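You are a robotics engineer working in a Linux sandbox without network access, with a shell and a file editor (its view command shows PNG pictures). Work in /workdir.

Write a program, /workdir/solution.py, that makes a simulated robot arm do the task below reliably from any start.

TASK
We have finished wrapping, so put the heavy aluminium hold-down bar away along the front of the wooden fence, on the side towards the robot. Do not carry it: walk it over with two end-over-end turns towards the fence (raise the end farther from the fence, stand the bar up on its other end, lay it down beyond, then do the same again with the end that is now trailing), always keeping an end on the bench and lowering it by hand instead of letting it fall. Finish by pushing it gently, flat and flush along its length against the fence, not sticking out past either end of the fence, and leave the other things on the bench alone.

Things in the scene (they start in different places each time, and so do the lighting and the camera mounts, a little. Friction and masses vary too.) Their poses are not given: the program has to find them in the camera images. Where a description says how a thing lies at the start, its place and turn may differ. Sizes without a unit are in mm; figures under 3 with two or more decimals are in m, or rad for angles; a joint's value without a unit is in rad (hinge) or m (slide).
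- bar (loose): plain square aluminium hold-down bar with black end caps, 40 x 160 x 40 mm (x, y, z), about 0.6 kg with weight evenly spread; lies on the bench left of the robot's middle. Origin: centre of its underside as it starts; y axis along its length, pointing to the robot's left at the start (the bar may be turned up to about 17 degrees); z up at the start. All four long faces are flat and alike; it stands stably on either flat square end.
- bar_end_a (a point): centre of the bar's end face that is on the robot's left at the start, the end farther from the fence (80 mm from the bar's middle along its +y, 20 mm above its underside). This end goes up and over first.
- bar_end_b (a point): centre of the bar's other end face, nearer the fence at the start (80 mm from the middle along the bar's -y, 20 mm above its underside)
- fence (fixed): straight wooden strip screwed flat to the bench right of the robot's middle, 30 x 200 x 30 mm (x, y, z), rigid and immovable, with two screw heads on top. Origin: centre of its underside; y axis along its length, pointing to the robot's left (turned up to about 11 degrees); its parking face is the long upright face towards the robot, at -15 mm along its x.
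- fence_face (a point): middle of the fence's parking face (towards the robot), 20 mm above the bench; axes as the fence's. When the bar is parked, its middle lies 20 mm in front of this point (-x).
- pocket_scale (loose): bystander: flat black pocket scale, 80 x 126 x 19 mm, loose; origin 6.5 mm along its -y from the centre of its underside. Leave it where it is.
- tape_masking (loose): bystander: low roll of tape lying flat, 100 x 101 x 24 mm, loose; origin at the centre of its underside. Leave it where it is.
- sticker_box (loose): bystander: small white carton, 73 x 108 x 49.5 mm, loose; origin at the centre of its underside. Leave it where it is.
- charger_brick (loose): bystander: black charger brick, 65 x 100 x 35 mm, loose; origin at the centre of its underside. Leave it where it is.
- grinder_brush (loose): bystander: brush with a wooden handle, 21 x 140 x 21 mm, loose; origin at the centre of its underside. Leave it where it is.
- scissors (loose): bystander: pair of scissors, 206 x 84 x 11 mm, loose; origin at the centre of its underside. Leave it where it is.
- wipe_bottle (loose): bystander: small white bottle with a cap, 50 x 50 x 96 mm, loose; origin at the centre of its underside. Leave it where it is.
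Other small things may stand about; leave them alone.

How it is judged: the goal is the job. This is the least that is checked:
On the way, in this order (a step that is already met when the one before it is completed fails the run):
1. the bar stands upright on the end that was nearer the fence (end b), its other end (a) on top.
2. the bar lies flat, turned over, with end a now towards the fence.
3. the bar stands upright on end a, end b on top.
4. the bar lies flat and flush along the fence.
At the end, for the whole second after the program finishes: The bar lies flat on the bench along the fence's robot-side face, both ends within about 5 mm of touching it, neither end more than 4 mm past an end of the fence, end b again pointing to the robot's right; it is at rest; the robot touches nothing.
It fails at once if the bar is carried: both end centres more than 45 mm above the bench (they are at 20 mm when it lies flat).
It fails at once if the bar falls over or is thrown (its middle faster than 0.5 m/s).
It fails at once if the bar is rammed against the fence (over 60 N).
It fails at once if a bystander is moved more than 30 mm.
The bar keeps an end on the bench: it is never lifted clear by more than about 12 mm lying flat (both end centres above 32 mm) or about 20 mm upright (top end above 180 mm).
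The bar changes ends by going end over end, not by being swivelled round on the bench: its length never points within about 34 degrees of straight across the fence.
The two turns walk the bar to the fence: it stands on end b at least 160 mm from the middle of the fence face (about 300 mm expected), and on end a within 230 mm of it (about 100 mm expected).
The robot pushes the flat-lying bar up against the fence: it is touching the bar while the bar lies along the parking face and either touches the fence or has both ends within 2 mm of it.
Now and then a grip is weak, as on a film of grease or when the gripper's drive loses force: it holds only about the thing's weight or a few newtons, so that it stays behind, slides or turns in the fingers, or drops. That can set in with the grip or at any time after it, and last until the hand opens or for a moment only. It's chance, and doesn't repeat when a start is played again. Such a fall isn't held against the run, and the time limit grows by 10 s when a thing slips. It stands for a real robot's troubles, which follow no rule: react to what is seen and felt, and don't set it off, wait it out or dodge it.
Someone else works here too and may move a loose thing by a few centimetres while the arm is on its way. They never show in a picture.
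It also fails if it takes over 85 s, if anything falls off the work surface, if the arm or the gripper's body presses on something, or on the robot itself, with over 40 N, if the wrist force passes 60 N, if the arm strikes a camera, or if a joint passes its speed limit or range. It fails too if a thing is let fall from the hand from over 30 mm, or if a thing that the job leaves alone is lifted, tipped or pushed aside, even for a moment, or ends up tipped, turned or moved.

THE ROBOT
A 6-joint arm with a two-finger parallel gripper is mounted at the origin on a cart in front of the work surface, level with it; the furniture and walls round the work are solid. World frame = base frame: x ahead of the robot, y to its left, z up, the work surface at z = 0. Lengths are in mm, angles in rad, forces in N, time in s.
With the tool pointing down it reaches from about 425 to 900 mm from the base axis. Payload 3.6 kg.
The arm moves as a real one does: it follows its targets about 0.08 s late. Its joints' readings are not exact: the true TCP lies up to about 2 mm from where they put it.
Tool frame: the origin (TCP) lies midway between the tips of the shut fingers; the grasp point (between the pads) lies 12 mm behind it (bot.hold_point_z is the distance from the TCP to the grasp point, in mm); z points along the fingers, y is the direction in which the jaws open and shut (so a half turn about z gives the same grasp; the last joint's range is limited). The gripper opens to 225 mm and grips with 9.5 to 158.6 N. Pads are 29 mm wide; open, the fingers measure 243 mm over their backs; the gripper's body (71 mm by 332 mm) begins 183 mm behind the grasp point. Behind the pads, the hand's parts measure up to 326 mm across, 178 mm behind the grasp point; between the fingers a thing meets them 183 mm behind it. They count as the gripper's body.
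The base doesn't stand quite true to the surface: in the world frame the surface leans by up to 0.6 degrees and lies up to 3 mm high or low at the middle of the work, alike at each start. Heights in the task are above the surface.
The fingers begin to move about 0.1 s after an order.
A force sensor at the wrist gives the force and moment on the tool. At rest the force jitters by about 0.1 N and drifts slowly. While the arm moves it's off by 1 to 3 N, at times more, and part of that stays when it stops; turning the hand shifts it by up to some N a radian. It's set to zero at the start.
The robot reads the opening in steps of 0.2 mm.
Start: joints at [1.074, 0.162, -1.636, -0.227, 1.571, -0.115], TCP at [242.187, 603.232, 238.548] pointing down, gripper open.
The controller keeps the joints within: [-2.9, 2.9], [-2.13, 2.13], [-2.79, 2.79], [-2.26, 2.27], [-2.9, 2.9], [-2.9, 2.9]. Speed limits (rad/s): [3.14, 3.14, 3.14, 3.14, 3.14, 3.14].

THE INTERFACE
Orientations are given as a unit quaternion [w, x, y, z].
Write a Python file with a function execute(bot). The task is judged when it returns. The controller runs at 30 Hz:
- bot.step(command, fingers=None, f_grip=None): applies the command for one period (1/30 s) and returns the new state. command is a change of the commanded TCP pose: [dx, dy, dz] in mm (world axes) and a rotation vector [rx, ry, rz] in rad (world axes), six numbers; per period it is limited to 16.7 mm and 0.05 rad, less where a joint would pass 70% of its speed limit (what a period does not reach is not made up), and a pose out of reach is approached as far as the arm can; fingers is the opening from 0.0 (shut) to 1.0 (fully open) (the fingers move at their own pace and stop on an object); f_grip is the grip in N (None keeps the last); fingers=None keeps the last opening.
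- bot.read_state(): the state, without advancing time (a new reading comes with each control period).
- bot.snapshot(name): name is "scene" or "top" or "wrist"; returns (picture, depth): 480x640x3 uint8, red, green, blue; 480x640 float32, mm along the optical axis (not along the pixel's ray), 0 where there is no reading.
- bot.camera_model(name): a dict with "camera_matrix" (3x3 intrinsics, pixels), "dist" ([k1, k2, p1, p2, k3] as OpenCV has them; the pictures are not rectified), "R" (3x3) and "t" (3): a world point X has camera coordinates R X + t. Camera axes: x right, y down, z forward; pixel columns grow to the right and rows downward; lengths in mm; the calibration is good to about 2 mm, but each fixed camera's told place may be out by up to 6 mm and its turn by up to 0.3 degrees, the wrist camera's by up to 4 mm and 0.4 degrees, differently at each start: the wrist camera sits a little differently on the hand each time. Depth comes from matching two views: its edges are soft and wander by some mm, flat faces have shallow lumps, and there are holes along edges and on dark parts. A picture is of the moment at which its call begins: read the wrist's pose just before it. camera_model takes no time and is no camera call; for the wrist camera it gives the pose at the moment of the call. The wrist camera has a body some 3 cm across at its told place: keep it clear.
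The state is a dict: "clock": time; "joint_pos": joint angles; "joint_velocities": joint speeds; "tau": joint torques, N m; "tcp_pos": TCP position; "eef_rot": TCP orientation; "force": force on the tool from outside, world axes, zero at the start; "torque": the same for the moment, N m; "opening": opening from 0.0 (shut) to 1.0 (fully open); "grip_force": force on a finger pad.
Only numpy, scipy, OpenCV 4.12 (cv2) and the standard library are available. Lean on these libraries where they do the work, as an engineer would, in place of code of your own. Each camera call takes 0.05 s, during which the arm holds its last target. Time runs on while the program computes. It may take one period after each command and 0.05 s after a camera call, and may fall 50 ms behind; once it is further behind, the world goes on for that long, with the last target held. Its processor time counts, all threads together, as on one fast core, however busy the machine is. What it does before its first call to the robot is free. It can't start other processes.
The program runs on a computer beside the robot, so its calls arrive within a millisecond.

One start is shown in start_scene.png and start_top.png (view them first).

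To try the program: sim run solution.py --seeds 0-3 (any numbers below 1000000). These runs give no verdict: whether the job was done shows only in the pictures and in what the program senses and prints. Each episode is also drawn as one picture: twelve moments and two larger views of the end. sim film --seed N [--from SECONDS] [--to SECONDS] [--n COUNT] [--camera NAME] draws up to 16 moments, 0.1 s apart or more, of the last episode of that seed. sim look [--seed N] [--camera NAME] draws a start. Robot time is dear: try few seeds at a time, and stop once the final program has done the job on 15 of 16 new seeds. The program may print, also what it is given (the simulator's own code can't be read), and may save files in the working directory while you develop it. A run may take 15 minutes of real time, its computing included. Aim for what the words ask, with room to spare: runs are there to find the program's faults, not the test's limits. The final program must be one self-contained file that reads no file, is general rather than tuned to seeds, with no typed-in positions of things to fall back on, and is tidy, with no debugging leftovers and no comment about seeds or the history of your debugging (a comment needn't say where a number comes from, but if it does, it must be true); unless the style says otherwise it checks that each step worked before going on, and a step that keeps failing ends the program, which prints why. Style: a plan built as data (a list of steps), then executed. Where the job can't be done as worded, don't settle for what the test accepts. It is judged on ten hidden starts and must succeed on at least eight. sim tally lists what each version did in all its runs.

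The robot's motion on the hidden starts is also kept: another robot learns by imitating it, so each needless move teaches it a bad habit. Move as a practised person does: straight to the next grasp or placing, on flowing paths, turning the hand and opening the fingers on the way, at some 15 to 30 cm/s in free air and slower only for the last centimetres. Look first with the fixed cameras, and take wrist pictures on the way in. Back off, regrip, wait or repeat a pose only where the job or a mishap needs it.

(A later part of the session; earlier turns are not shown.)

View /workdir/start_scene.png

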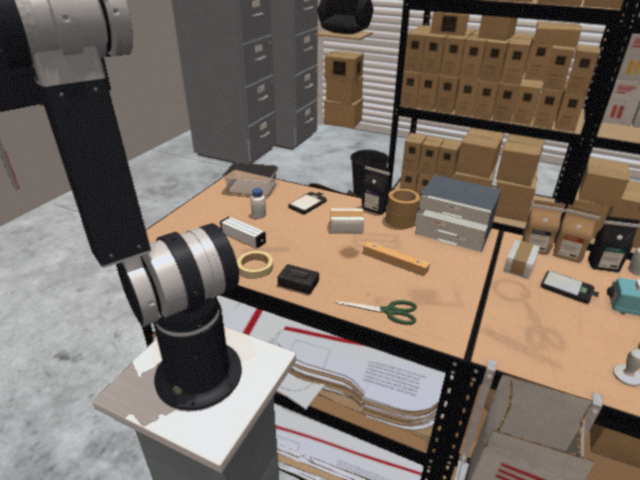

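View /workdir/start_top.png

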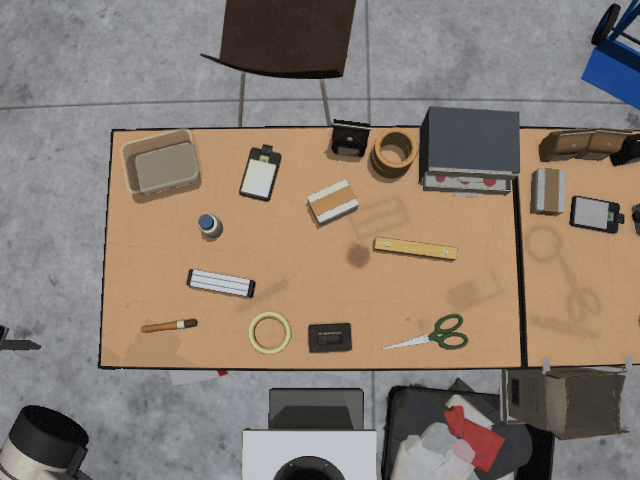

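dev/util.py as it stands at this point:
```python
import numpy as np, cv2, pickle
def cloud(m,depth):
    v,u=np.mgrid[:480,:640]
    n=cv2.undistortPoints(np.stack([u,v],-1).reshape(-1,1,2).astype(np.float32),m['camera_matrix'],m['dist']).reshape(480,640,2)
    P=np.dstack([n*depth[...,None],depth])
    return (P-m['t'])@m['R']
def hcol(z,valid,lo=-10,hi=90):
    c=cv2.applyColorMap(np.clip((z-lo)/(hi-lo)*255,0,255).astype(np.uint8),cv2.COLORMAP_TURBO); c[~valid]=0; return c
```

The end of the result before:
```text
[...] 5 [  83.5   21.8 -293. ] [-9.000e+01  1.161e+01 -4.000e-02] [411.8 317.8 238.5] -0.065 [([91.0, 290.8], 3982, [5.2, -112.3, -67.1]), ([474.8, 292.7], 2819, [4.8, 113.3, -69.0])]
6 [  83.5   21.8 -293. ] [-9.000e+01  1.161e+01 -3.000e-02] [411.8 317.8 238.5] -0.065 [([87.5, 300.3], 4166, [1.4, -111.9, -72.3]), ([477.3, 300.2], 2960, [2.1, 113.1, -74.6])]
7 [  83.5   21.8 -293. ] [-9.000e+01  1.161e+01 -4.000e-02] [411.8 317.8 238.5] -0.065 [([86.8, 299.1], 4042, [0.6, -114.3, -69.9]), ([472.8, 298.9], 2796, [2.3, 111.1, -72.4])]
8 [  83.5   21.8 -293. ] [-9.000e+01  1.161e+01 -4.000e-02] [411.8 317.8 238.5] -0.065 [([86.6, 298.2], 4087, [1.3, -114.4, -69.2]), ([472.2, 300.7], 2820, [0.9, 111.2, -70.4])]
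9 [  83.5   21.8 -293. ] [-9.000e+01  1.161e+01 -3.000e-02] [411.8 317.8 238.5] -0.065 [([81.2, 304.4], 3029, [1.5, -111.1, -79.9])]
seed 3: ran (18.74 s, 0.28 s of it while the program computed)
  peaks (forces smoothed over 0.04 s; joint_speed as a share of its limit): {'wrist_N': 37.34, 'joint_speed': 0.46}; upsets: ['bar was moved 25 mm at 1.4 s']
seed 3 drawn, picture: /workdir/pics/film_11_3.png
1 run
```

View /workdir/pics/film_11_3.png

```bash
cd /workdir; cat > dev/v4.py <<'E'
from util import *
from scipy.spatial.transform import Rotation as Ro
np.set_printoptions(suppress=True,linewidth=200,precision=2)
log,pics=pickle.load(open('data/ex.pkl','rb'))
t=[]
for n,s,m,im,de in pics:
    if n=='wrist': t+= [im[...,::-1],hcol(cloud(m,de)[...,2],de>0)]
t=t[:12]
cv2.imwrite('m.png',np.vstack([np.hstack(t[i:i+3]) for i in range(0,12,3)]))
t=[im[...,::-1] for n,s,m,im,de in pics if n!='wrist'][:6]
cv2.imwrite('m2.png',np.vstack([np.hstack(t[i:i+3]) for i in range(0,6,3)]))
for i,s in enumerate(log):
    if i%8==0 or (s['tag']=='touch' and s['force'][2]>0):
        print(i,s['tag'],'%.2f'%s['clock'],s['cp'],s['tcp_pos']-s['cp'],s['force'],s['torque'],s['joint_pos'],'%.1f'%(s['opening']*225))
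E
python3 dev/v4.py
```

View /workdir/m.png

View /workdir/m2.png

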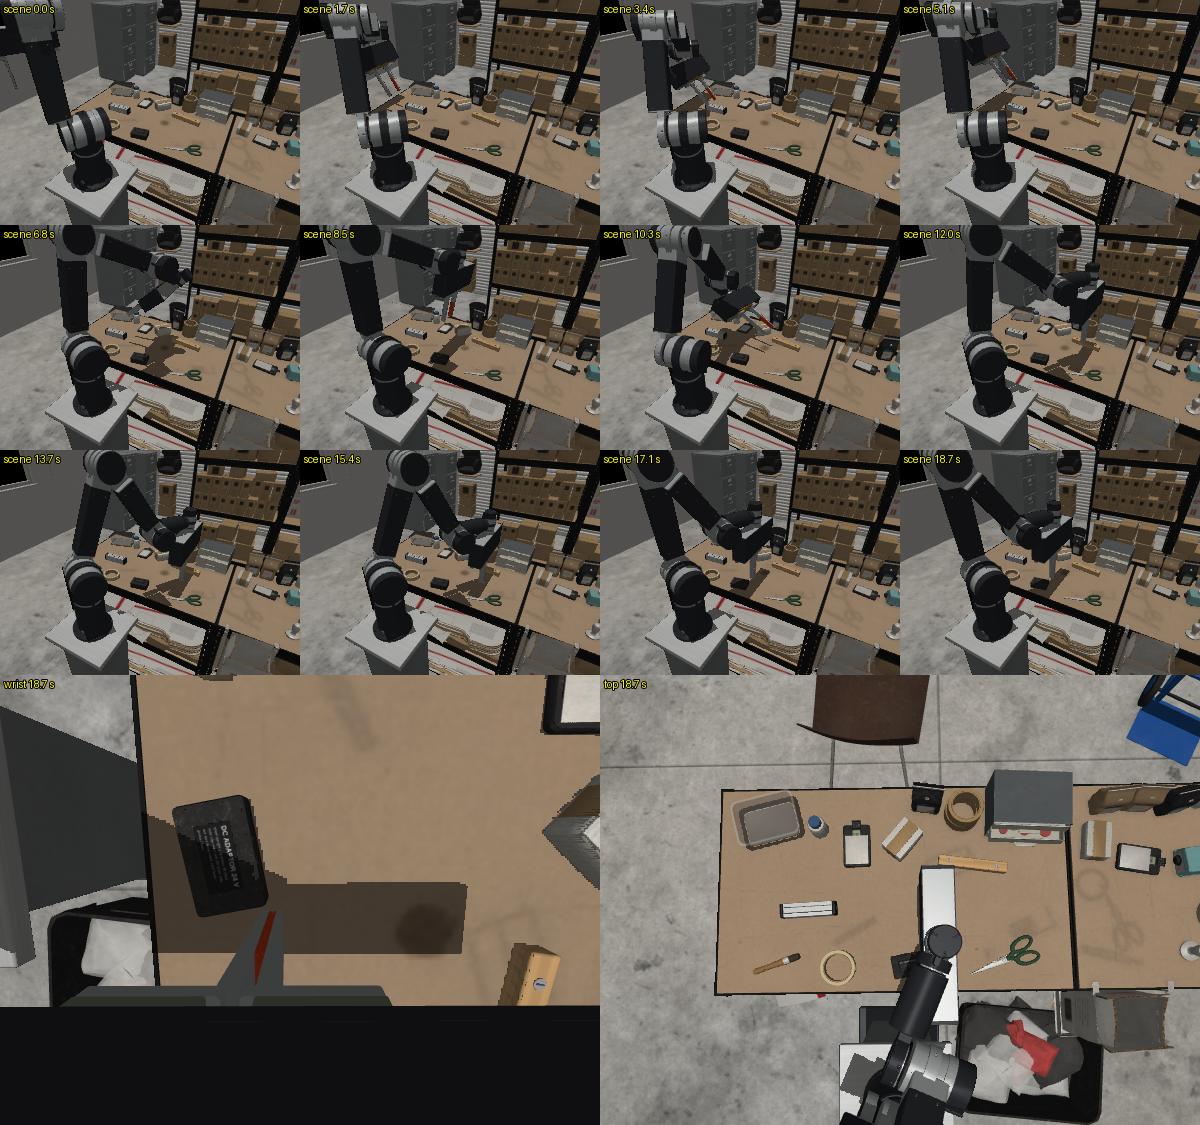

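```text
0 app 0.03 [242.28 602.72 237.9 ] [-0.23  0.23  0.13] [0.19 0.04 0.4 ] [ 0.01  0.   -0.  ] [ 1.07  0.16 -1.64 -0.23  1.57 -0.12] 224.9
8 app 0.30 [260.45 585.32 229.1 ] [-9.05  7.17  4.18] [-2.35  1.14 -0.31] [ 0.14  0.17 -0.01] [ 1.06  0.17 -1.63 -0.2   1.56 -0.15] 203.7
16 app 0.57 [301.27 546.25 209.34] [-13.04  11.95   6.57] [-1.5   1.64  1.28] [ 0.44  0.05 -0.02] [ 1.    0.21 -1.59 -0.12  1.53 -0.25] 167.9
24 app 0.83 [356.11 493.75 182.79] [-15.76  14.75   7.92] [-0.65  3.16 -1.82] [ 0.87 -0.03 -0.03] [ 0.93  0.27 -1.53 -0.03  1.46 -0.38] 131.9
32 app 1.33 [416.34 436.09 153.63] [-15.31  16.46   9.07] [-4.85  3.13  5.43] [ 1.58  0.47 -0.21] [ 0.86  0.36 -1.47  0.04  1.35 -0.51] 78.9
40 app 1.60 [473.33 381.52 126.04] [-14.44  14.36   7.69] [-0.74 -1.03  1.66] [ 1.78 -0.08  0.03] [ 0.8   0.45 -1.42  0.07  1.24 -0.62] 78.7
48 app 1.92 [518.47 338.31 104.19] [-10.31  10.79   5.96] [ 0.19 -0.18 -0.69] [2.15 0.03 0.01] [ 0.75  0.53 -1.39  0.08  1.13 -0.71] 78.7
56 app 2.18 [543.11 314.72  92.26] [-5.44  3.11  2.25] [ 0.37 -0.67 -2.21] [ 2.4 -0.   0.1] [ 0.72  0.59 -1.38  0.08  1.06 -0.76] 78.7
64 w 2.45 [545.31 312.61  91.19] [-0.41 -0.11  0.49] [-0.58 -0.04 -0.62] [2.43 0.1  0.01] [ 0.71  0.6  -1.38  0.08  1.04 -0.77] 78.7
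72 in 2.87 [545.31 309.73  86.01] [2.62 4.49 6.11] [0.55 1.24 2.57] [2.26 0.03 0.07] [ 0.71  0.6  -1.38  0.07  1.04 -0.77] 78.7
80 in 3.13 [545.31 296.99  63.15] [1.67 5.4  8.73] [-1.23  0.47 -0.81] [ 2.43  0.13 -0.01] [ 0.7   0.6  -1.44  0.    1.04 -0.78] 78.7
88 in 3.40 [545.31 282.04  36.31] [1.59 4.94 8.07] [-1.01 -0.38 -1.42] [2.42 0.12 0.01] [ 0.69  0.61 -1.52 -0.1   1.03 -0.8 ] 78.7
96 in 3.67 [545.31 273.74  21.42] [0.82 1.8  2.88] [-0.53 -0.68 -1.59] [ 2.44  0.12 -0.01] [ 0.67  0.62 -1.57 -0.16  1.03 -0.81] 78.7
104 w 3.93 [545.31 273.61  21.19] [0.48 0.44 0.64] [-0.44  0.27 -0.63] [2.41 0.12 0.01] [ 0.67  0.62 -1.58 -0.17  1.03 -0.81] 78.7
112 up 4.25 [545.31 273.61  47.4 ] [ -3.85  -3.   -18.56] [-1.42 -1.67 -5.35] [ 2.68  0.24 -0.11] [ 0.67  0.61 -1.57 -0.14  1.03 -0.81] 78.7
120 up 4.52 [545.31 273.61 116.19] [ -2.62  -2.03 -25.76] [-0.97  0.91 -2.25] [2.46 0.08 0.01] [ 0.67  0.54 -1.49  0.01  1.03 -0.81] 78.7
128 up 4.78 [545.31 273.61 184.98] [ -1.52  -1.15 -21.56] [-0.58 -1.04  0.26] [2.31 0.08 0.01] [ 0.67  0.48 -1.37  0.19  1.03 -0.81] 78.7
136 turn 5.05 [545.31 273.48 211.19] [-0.9  -0.54 -6.16] [-0.1  -0.2   1.09] [2.27 0.07 0.02] [ 0.67  0.46 -1.28  0.3   1.03 -0.81] 78.7
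144 turn 5.32 [545.27 263.64 211.32] [1.51 3.34 1.36] [ 0.16  1.56 -0.94] [2.48 0.11 0.01] [ 0.65  0.4  -1.34  0.23  1.06 -0.86] 78.7
152 turn 5.58 [545.17 241.54 211.62] [1.7  5.76 1.83] [-0.23  1.95 -0.37] [1.79 0.07 0.01] [ 0.54  0.25 -1.55 -0.01  1.18 -1.03] 78.7
160 turn 5.85 [545.04 211.85 212.02] [1.72 6.74 1.88] [-1.04  1.2   1.07] [0.7  0.02 0.  ] [ 0.35  0.09 -1.78 -0.24  1.42 -1.25] 78.7
168 turn 6.12 [544.9  179.24 212.46] [1.32 6.56 1.28] [ 0.25 -1.14  1.69] [-0.59 -0.03 -0.  ] [ 0.09 -0.02 -1.93 -0.34  1.74 -1.53] 78.7
176 turn 6.38 [544.77 148.38 212.88] [2.83 5.24 3.82] [ 1.16 -0.57  5.14] [-1.57 -0.24 -0.07] [-0.18 -0.03 -1.97 -0.26  2.04 -1.82] 78.7
184 turn 6.65 [544.67 123.95 213.21] [-1.48  4.23  0.31] [-0.15 -0.17 -0.16] [-2.65 -0.12  0.  ] [-0.37  0.05 -1.9  -0.02  2.24 -2.11] 78.7
192 turn 6.92 [544.61 110.6  213.39] [-2.05  1.44  0.07] [ 0.5  -2.05  0.06] [-3.15 -0.16 -0.01] [-0.47  0.14 -1.8   0.19  2.34 -2.32] 78.7
200 w 7.18 [544.61 109.41 213.4 ] [-0.74 -0.21  0.82] [-0.29 -0.18  1.06] [-2.99 -0.17 -0.02] [-0.48  0.17 -1.77  0.24  2.36 -2.36] 78.7
208 turn 7.55 [544.78 106.23 212.53] [0.48 2.43 1.35] [-0.33  1.02 -2.62] [-3.16 -0.17  0.01] [-0.48  0.17 -1.77  0.24  2.36 -2.36] 78.7
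216 turn 7.82 [545.72  89.5  207.96] [2.41 3.52 2.45] [-1.05 -1.75  1.21] [-2.84 -0.13  0.01] [-0.46  0.13 -1.81  0.13  2.28 -2.25] 78.7
224 turn 8.08 [547.27  61.64 200.35] [2.02 6.42 3.19] [ 0.44 -0.06  1.38] [-2.24 -0.14  0.02] [-0.41  0.06 -1.86 -0.03  2.13 -2.08] 78.7
232 turn 8.35 [549.25  26.27 190.68] [1.71 8.46 3.5 ] [ 0.2  -0.45  2.14] [-1.31 -0.15  0.01] [-0.3   0.02 -1.9  -0.2   1.89 -1.89] 78.7
240 turn 8.62 [551.44 -12.96 179.95] [1.99 9.45 6.42] [-0.84  0.1   2.66] [-0.1  -0.15  0.  ] [-0.16  0.01 -1.93 -0.32  1.59 -1.69] 78.7
248 turn 8.88 [553.64 -52.42 169.17] [2.11 9.59 7.27] [-0.26 -0.63  0.19] [ 1.13 -0.23  0.  ] [-0.    0.07 -1.94 -0.37  1.27 -1.5 ] 78.7
256 turn 9.15 [555.65 -88.46 159.32] [3.15 8.69 6.23] [1.68 0.63 0.31] [ 2.15 -0.37  0.04] [ 0.11  0.17 -1.95 -0.36  0.98 -1.31] 78.7
264 turn 9.42 [ 557.27 -117.46  151.39] [-1.04  5.94  1.9 ] [-1.83  0.94 -1.04] [ 2.93 -0.43  0.01] [ 0.18  0.29 -1.92 -0.27  0.75 -1.11] 78.7
272 turn 9.68 [ 558.3  -135.78  146.38] [-1.38  2.56  0.8 ] [-0.4  -0.89 -1.4 ] [ 3.36 -0.47  0.02] [ 0.2   0.38 -1.87 -0.13  0.61 -0.94] 78.7
280 w 9.95 [ 558.55 -140.32  145.14] [-0.97 -0.92  0.12] [-0.46 -0.82 -1.86] [ 3.46 -0.49 -0.  ] [ 0.21  0.42 -1.83 -0.05  0.56 -0.86] 78.7
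288 turn 10.37 [ 558.39 -140.95  144.93] [0.3  0.86 0.8 ] [-0.38 -0.61 -1.02] [ 3.34 -0.48  0.04] [ 0.21  0.42 -1.83 -0.05  0.55 -0.86] 78.7
296 turn 10.63 [ 554.95 -154.16  140.52] [4.6  7.36 1.57] [-0.54  1.51 -3.36] [ 3.49 -0.46  0.05] [ 0.18  0.37 -1.93 -0.25  0.6  -1.01] 53.2
304 turn 10.90 [ 548.5  -178.93  132.24] [4.86 9.05 2.29] [-0.76  0.95 -1.49] [ 2.85 -0.38  0.06] [ 0.06  0.27 -2.1  -0.62  0.77 -1.34] 17.1
312 turn 11.17 [ 540.97 -207.85  122.58] [4.44 8.51 2.13] [-0.85  0.9  -0.73] [ 1.84 -0.18  0.  ] [-0.15  0.18 -2.18 -0.82  1.05 -1.66] 0.5
320 turn 11.43 [ 534.28 -233.54  114.  ] [ 1.06  7.32 -1.52] [-0.8  -0.45  0.98] [ 0.75 -0.06 -0.01] [-0.38  0.14 -2.16 -0.79  1.34 -1.93] 0.5
328 turn 11.70 [ 530.36 -248.6   108.97] [0.98 3.27 1.31] [-0.84 -2.04  0.73] [-0.11 -0.01  0.  ] [-0.53  0.15 -2.09 -0.68  1.53 -2.1 ] 0.5
336 w 11.97 [ 530.  -250.   108.5] [0.39 0.99 0.6 ] [-0.39  0.32 -0.13] [-0.   -0.03  0.01] [-0.57  0.15 -2.06 -0.65  1.57 -2.14] 0.5
344  12.33 [ 530.   -250.     97.96] [ 1.06 -0.2   8.37] [ 0.04 -0.32  2.86] [-0.02 -0.06  0.01] [-0.57  0.16 -2.06 -0.65  1.57 -2.14] 0.5
352  12.60 [ 530.   -250.     55.64] [ 2.56 -1.38 15.07] [-0.61  0.14  0.55] [0.01 0.   0.  ] [-0.57  0.22 -2.12 -0.77  1.57 -2.14] 0.5
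360  12.87 [ 530.   -250.     18.54] [ 2.22 -1.18  9.17] [-0.6   0.23 -1.84] [-0.   -0.03  0.  ] [-0.57  0.31 -2.17 -0.92  1.57 -2.14] 0.5
368 w 13.13 [ 530.  -250.    14.5] [ 1.3  -0.61  1.34] [-0.43  0.22  0.44] [ 0.   -0.02  0.  ] [-0.57  0.34 -2.19 -0.96  1.57 -2.14] 0.5
375 touch 13.37 [ 530.  -250.    13.5] [ 0.64 -0.18  1.69] [-0.63 -0.27  0.59] [-0.06  0.01  0.02] [-0.57  0.34 -2.19 -0.96  1.57 -2.14] 0.5
376 touch 13.40 [ 530.   -250.     13.25] [0.69 0.   1.67] [-0.49  0.16  0.45] [ 0.   -0.03 -0.01] [-0.57  0.34 -2.19 -0.96  1.57 -2.14] 0.5
377 touch 13.43 [ 530. -250.   13.] [0.63 0.12 1.59] [-0.14  0.18  0.08] [ 0.01 -0.02  0.01] [-0.57  0.34 -2.19 -0.96  1.57 -2.14] 0.5
378 touch 13.47 [ 530.   -250.     12.75] [0.55 0.17 1.51] [-0.22  0.31  0.13] [ 0.01 -0.01 -0.  ] [-0.57  0.34 -2.19 -0.96  1.57 -2.14] 0.5
384 touch 13.67 [ 530.   -250.     11.25] [0.3  0.33 1.17] [-0.45  0.32  0.03] [ 0.   -0.02  0.  ] [-0.57  0.34 -2.19 -0.97  1.57 -2.14] 0.5
385 touch 13.70 [ 530. -250.   11.] [0.28 0.35 1.13] [-0.54  0.34  0.09] [ 0.   -0.02  0.01] [-0.57  0.35 -2.19 -0.97  1.57 -2.14] 0.5
386 touch 13.73 [ 530.   -250.     10.75] [0.28 0.33 1.13] [-0.48  0.07  0.13] [ 0.   -0.01 -0.01] [-0.57  0.35 -2.19 -0.97  1.57 -2.14] 0.5
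387 touch 13.77 [ 530.  -250.    10.5] [0.26 0.35 1.09] [-0.88 -0.1   0.34] [ 0.   -0.01  0.01] [-0.57  0.35 -2.19 -0.97  1.57 -2.14] 0.5
388 touch 13.80 [ 530.   -250.     10.25] [0.26 0.35 1.09] [-0.81  0.08  0.32] [ 0.   -0.02  0.01] [-0.57  0.35 -2.2  -0.97  1.57 -2.14] 0.5
389 touch 13.83 [ 530. -250.   10.] [0.25 0.37 1.07] [-0.25  0.33  0.24] [ 0.   -0.02  0.01] [-0.57  0.35 -2.2  -0.97  1.57 -2.14] 0.5
390 touch 13.87 [ 530.   -250.      9.75] [0.26 0.36 1.06] [-0.64  0.08  0.02] [-0.   -0.01  0.01] [-0.57  0.35 -2.2  -0.97  1.57 -2.14] 0.5
391 touch 13.90 [ 530.  -250.     9.5] [0.23 0.37 1.05] [-0.6   0.24  0.01] [-0.01 -0.02  0.01] [-0.57  0.35 -2.2  -0.97  1.57 -2.14] 0.5
392 touch 13.93 [ 530.   -250.      9.25] [0.23 0.37 1.04] [-0.66  0.28  0.14] [-0.   -0.01  0.  ] [-0.57  0.35 -2.2  -0.97  1.57 -2.14] 0.5
394 touch 14.00 [ 530.   -250.      8.75] [0.23 0.36 1.05] [-0.81  0.49  0.29] [ 0.01 -0.01 -0.  ] [-0.57  0.35 -2.2  -0.98  1.57 -2.14] 0.5
395 touch 14.03 [ 530.  -250.     8.5] [0.24 0.39 1.03] [-0.86  0.49  0.3 ] [-0.   -0.01  0.01] [-0.57  0.35 -2.2  -0.98  1.57 -2.14] 0.5
396 touch 14.07 [ 530.   -250.      8.25] [0.23 0.36 1.05] [-1.04  0.49  0.25] [ 0.   -0.02  0.02] [-0.57  0.35 -2.2  -0.98  1.57 -2.14] 0.5
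397 touch 14.10 [ 530. -250.    8.] [0.2  0.39 1.01] [-0.88  0.53  0.16] [ 0.   -0.01  0.01] [-0.57  0.35 -2.2  -0.98  1.57 -2.14] 0.5
398 touch 14.13 [ 530.   -250.      7.75] [0.22 0.38 1.01] [-0.86  0.55  0.1 ] [ 0.   -0.01 -0.  ] [-0.57  0.35 -2.2  -0.98  1.57 -2.14] 0.5
399 touch 14.17 [ 530.  -250.     7.5] [0.22 0.37 1.02] [-0.64  0.42  0.11] [-0.   -0.02  0.  ] [-0.57  0.35 -2.2  -0.98  1.57 -2.14] 0.5
400 touch 14.20 [ 530.   -250.      7.25] [0.21 0.38 1.02] [-0.6   0.48 -0.26] [-0.   -0.01 -0.  ] [-0.57  0.35 -2.2  -0.98  1.57 -2.14] 0.5
402 touch 14.27 [ 530.   -250.      6.75] [0.22 0.38 1.02] [-0.77  0.56  0.04] [-0.01 -0.02  0.02] [-0.57  0.36 -2.2  -0.98  1.57 -2.14] 0.5
403 touch 14.30 [ 530.  -250.     6.5] [0.23 0.38 1.03] [-0.33  0.42  0.07] [ 0.   -0.02  0.  ] [-0.57  0.36 -2.2  -0.98  1.57 -2.14] 0.5
404 touch 14.33 [ 530.   -250.      6.25] [0.21 0.39 1.01] [-0.54  0.54  0.26] [-0.   -0.02 -0.  ] [-0.57  0.36 -2.2  -0.98  1.57 -2.14] 0.5
405 touch 14.37 [ 530. -250.    6.] [0.22 0.37 1.03] [-0.26  0.31  0.15] [ 0.   -0.02  0.  ] [-0.57  0.36 -2.2  -0.99  1.57 -2.14] 0.5
407 touch 14.43 [ 530.  -250.     5.5] [0.22 0.37 1.03] [-0.18  0.54  0.12] [ 0.   -0.01  0.  ] [-0.57  0.36 -2.2  -0.99  1.57 -2.14] 0.5
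408 touch 14.47 [ 530.   -250.      5.25] [0.21 0.38 1.01] [-0.43  0.34  0.13] [-0.   -0.01  0.01] [-0.57  0.36 -2.2  -0.99  1.57 -2.14] 0.5
410 touch 14.53 [ 530.   -250.      4.75] [0.21 0.39 1.02] [-0.62  0.39  0.03] [ 0.01 -0.02  0.02] [-0.57  0.36 -2.2  -0.99  1.57 -2.14] 0.5
412 touch 14.60 [ 530.   -250.      4.25] [0.21 0.38 1.02] [-0.77  0.14  0.01] [ 0.01 -0.02  0.01] [-0.57  0.36 -2.2  -0.99  1.57 -2.14] 0.5
413 touch 14.63 [ 530. -250.    4.] [0.22 0.38 1.02] [-0.67  0.24  0.1 ] [-0.01 -0.02  0.01] [-0.57  0.36 -2.2  -0.99  1.57 -2.14] 0.5
415 touch 14.70 [ 530.  -250.     3.5] [0.23 0.37 1.03] [-0.83  0.43  0.11] [ 0.01 -0.02  0.01] [-0.57  0.36 -2.2  -0.99  1.57 -2.14] 0.5
416 touch 14.73 [ 530.   -250.      3.25] [0.21 0.37 1.02] [-0.77  0.56  0.27] [-0.   -0.01  0.01] [-0.57  0.36 -2.2  -0.99  1.57 -2.14] 0.5
418 touch 14.80 [ 530.   -250.      2.75] [0.21 0.37 1.02] [-0.6   0.11  0.03] [-0.01 -0.01 -0.  ] [-0.57  0.37 -2.2  -1.    1.57 -2.14] 0.5
419 touch 14.83 [ 530.  -250.     2.5] [0.22 0.38 1.02] [-0.97  0.06  0.08] [ 0.   -0.02  0.  ] [-0.57  0.37 -2.2  -1.    1.57 -2.14] 0.5
420 touch 14.87 [ 530.   -250.      2.25] [0.21 0.39 1.01] [-0.87  0.05  0.09] [-0.   -0.01  0.01] [-0.57  0.37 -2.2  -1.    1.57 -2.14] 0.5
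422 touch 14.93 [ 530.   -250.      1.75] [0.21 0.38 1.02] [-0.82  0.19  0.2 ] [ 0.   -0.01 -0.  ] [-0.57  0.37 -2.2  -1.    1.57 -2.14] 0.5
423 touch 14.97 [ 530.  -250.     1.5] [0.22 0.37 1.03] [-0.76  0.46  0.03] [ 0.   -0.02  0.01] [-0.57  0.37 -2.2  -1.    1.57 -2.14] 0.5
424 touch 15.00 [ 530.   -250.      1.25] [0.21 0.36 1.02] [-0.7   0.36 -0.06] [ 0.   -0.01  0.01] [-0.57  0.37 -2.2  -1.    1.57 -2.14] 0.5
427 touch 15.10 [ 530.  -250.     0.5] [0.22 0.36 1.03] [-0.64  0.06  0.34] [-0.01 -0.02  0.01] [-0.57  0.37 -2.2  -1.    1.57 -2.14] 0.5
428 touch 15.13 [ 530.   -250.      0.25] [0.22 0.38 1.03] [-0.59  0.48  0.15] [-0.01 -0.02  0.  ] [-0.57  0.37 -2.2  -1.    1.57 -2.14] 0.5
429 touch 15.17 [ 530. -250.    0.] [0.22 0.39 1.03] [-0.42  0.45  0.51] [ 0.   -0.02  0.01] [-0.57  0.37 -2.2  -1.01  1.57 -2.14] 0.5
430 touch 15.20 [ 530.   -250.     -0.25] [0.22 0.38 1.02] [-0.47  0.18  0.2 ] [ 0.   -0.01  0.01] [-0.57  0.37 -2.21 -1.01  1.57 -2.14] 0.5
432 touch 15.27 [ 530.   -250.     -0.75] [0.21 0.38 1.02] [-0.67  0.08  0.16] [ 0.01 -0.01  0.01] [-0.57  0.37 -2.21 -1.01  1.57 -2.14] 0.5
433 touch 15.30 [ 530. -250.   -1.] [0.24 0.38 1.04] [-0.57 -0.    0.18] [ 0.   -0.01  0.  ] [-0.57  0.37 -2.21 -1.01  1.57 -2.14] 0.5
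435 touch 15.37 [ 530.  -250.    -1.5] [0.21 0.37 1.02] [-0.22  0.3   0.27] [-0.   -0.02  0.01] [-0.57  0.38 -2.21 -1.01  1.57 -2.14] 0.5
437 touch 15.43 [ 530. -250.   -2.] [0.22 0.37 1.03] [-0.43  0.25  0.14] [ 0.01 -0.01  0.01] [-0.57  0.38 -2.21 -1.01  1.57 -2.14] 0.5
438 touch 15.47 [ 530.   -250.     -2.25] [0.21 0.37 1.03] [-0.5   0.4   0.24] [ 0.   -0.01  0.  ] [-0.57  0.38 -2.21 -1.01  1.57 -2.14] 0.5
439 touch 15.50 [ 530.  -250.    -2.5] [0.29 0.34 1.17] [-11.75   7.66  20.63] [ 2.4   4.07 -0.07] [-0.57  0.38 -2.21 -1.01  1.57 -2.14] 0.5
440 touch 15.53 [ 530.  -250.    -2.5] [0.29 0.32 1.14] [-17.54  10.82  30.18] [ 3.57  6.09 -0.1 ] [-0.57  0.38 -2.21 -1.01  1.57 -2.14] 0.5
441 touch 15.57 [ 530.  -250.    -2.5] [0.27 0.32 1.14] [-18.08  11.21  30.89] [ 3.67  6.25 -0.1 ] [-0.57  0.38 -2.21 -1.02  1.57 -2.14] 0.5
442 touch 15.60 [ 530.  -250.    -2.5] [0.29 0.33 1.13] [-18.05  11.48  30.66] [ 3.67  6.24 -0.1 ] [-0.57  0.38 -2.21 -1.02  1.57 -2.14] 0.5
443 touch 15.63 [ 530.  -250.    -2.5] [0.3  0.32 1.14] [-18.01  11.22  30.87] [ 3.65  6.23 -0.1 ] [-0.57  0.38 -2.21 -1.02  1.57 -2.14] 0.5
444 touch 15.67 [ 530.  -250.    -2.5] [0.3  0.32 1.13] [-17.91  11.19  30.92] [ 3.66  6.24 -0.1 ] [-0.57  0.38 -2.21 -1.02  1.57 -2.14] 0.5
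445 touch 15.70 [ 530.  -250.    -2.5] [0.29 0.3  1.14] [-17.96  11.22  30.82] [ 3.65  6.22 -0.09] [-0.57  0.38 -2.21 -1.02  1.57 -2.14] 0.5
446 touch 15.73 [ 530.  -250.    -2.5] [0.28 0.33 1.12] [-18.    11.15  30.68] [ 3.66  6.23 -0.09] [-0.57  0.38 -2.21 -1.02  1.57 -2.14] 0.5
447 touch 15.77 [ 530.  -250.    -2.5] [0.3  0.3  1.15] [-17.89  11.28  30.82] [ 3.66  6.23 -0.09] [-0.57  0.38 -2.21 -1.02  1.57 -2.14] 0.5
448 touch 15.80 [ 530.  -250.    -2.5] [0.29 0.33 1.13] [-18.04  11.12  30.81] [ 3.66  6.24 -0.1 ] [-0.57  0.38 -2.21 -1.02  1.57 -2.14] 0.5
449 touch 15.83 [ 530.  -250.    -2.5] [0.29 0.32 1.14] [-17.86  11.11  30.71] [ 3.66  6.23 -0.09] [-0.57  0.38 -2.21 -1.02  1.57 -2.14] 0.5
456  16.12 [ 519.14 -235.19    2.53] [ 4.97 -9.4  -3.82] [ 1.89 -3.67  1.83] [-0.99 -0.88  0.01] [-0.57  0.37 -2.23 -1.02  1.57 -2.14] 0.5
464  16.38 [ 488.62 -193.58   16.68] [  6.97 -13.78  -7.3 ] [-0.45 -0.55  0.08] [-0.09 -0.07 -0.  ] [-0.54  0.27 -2.33 -1.02  1.57 -2.11] 0.5
472  16.65 [ 452.67 -144.55   33.35] [  9.68 -15.    -5.28] [-1.4   0.09  0.92] [0.04 0.02 0.01] [-0.49  0.13 -2.44 -1.    1.57 -2.06] 0.5
480  16.92 [ 425.78 -107.88   45.82] [ 6.34 -9.83 -3.27] [-1.57  2.96  0.66] [0.16 0.09 0.02] [-0.43 -0.   -2.52 -0.94  1.57 -2.  ] 0.5
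488 w 17.18 [ 420.  -100.    48.5] [ 0.39 -1.17 -0.35] [-0.41  1.07 -0.11] [0.06 0.03 0.01] [-0.41 -0.06 -2.54 -0.91  1.57 -1.98] 0.5
```

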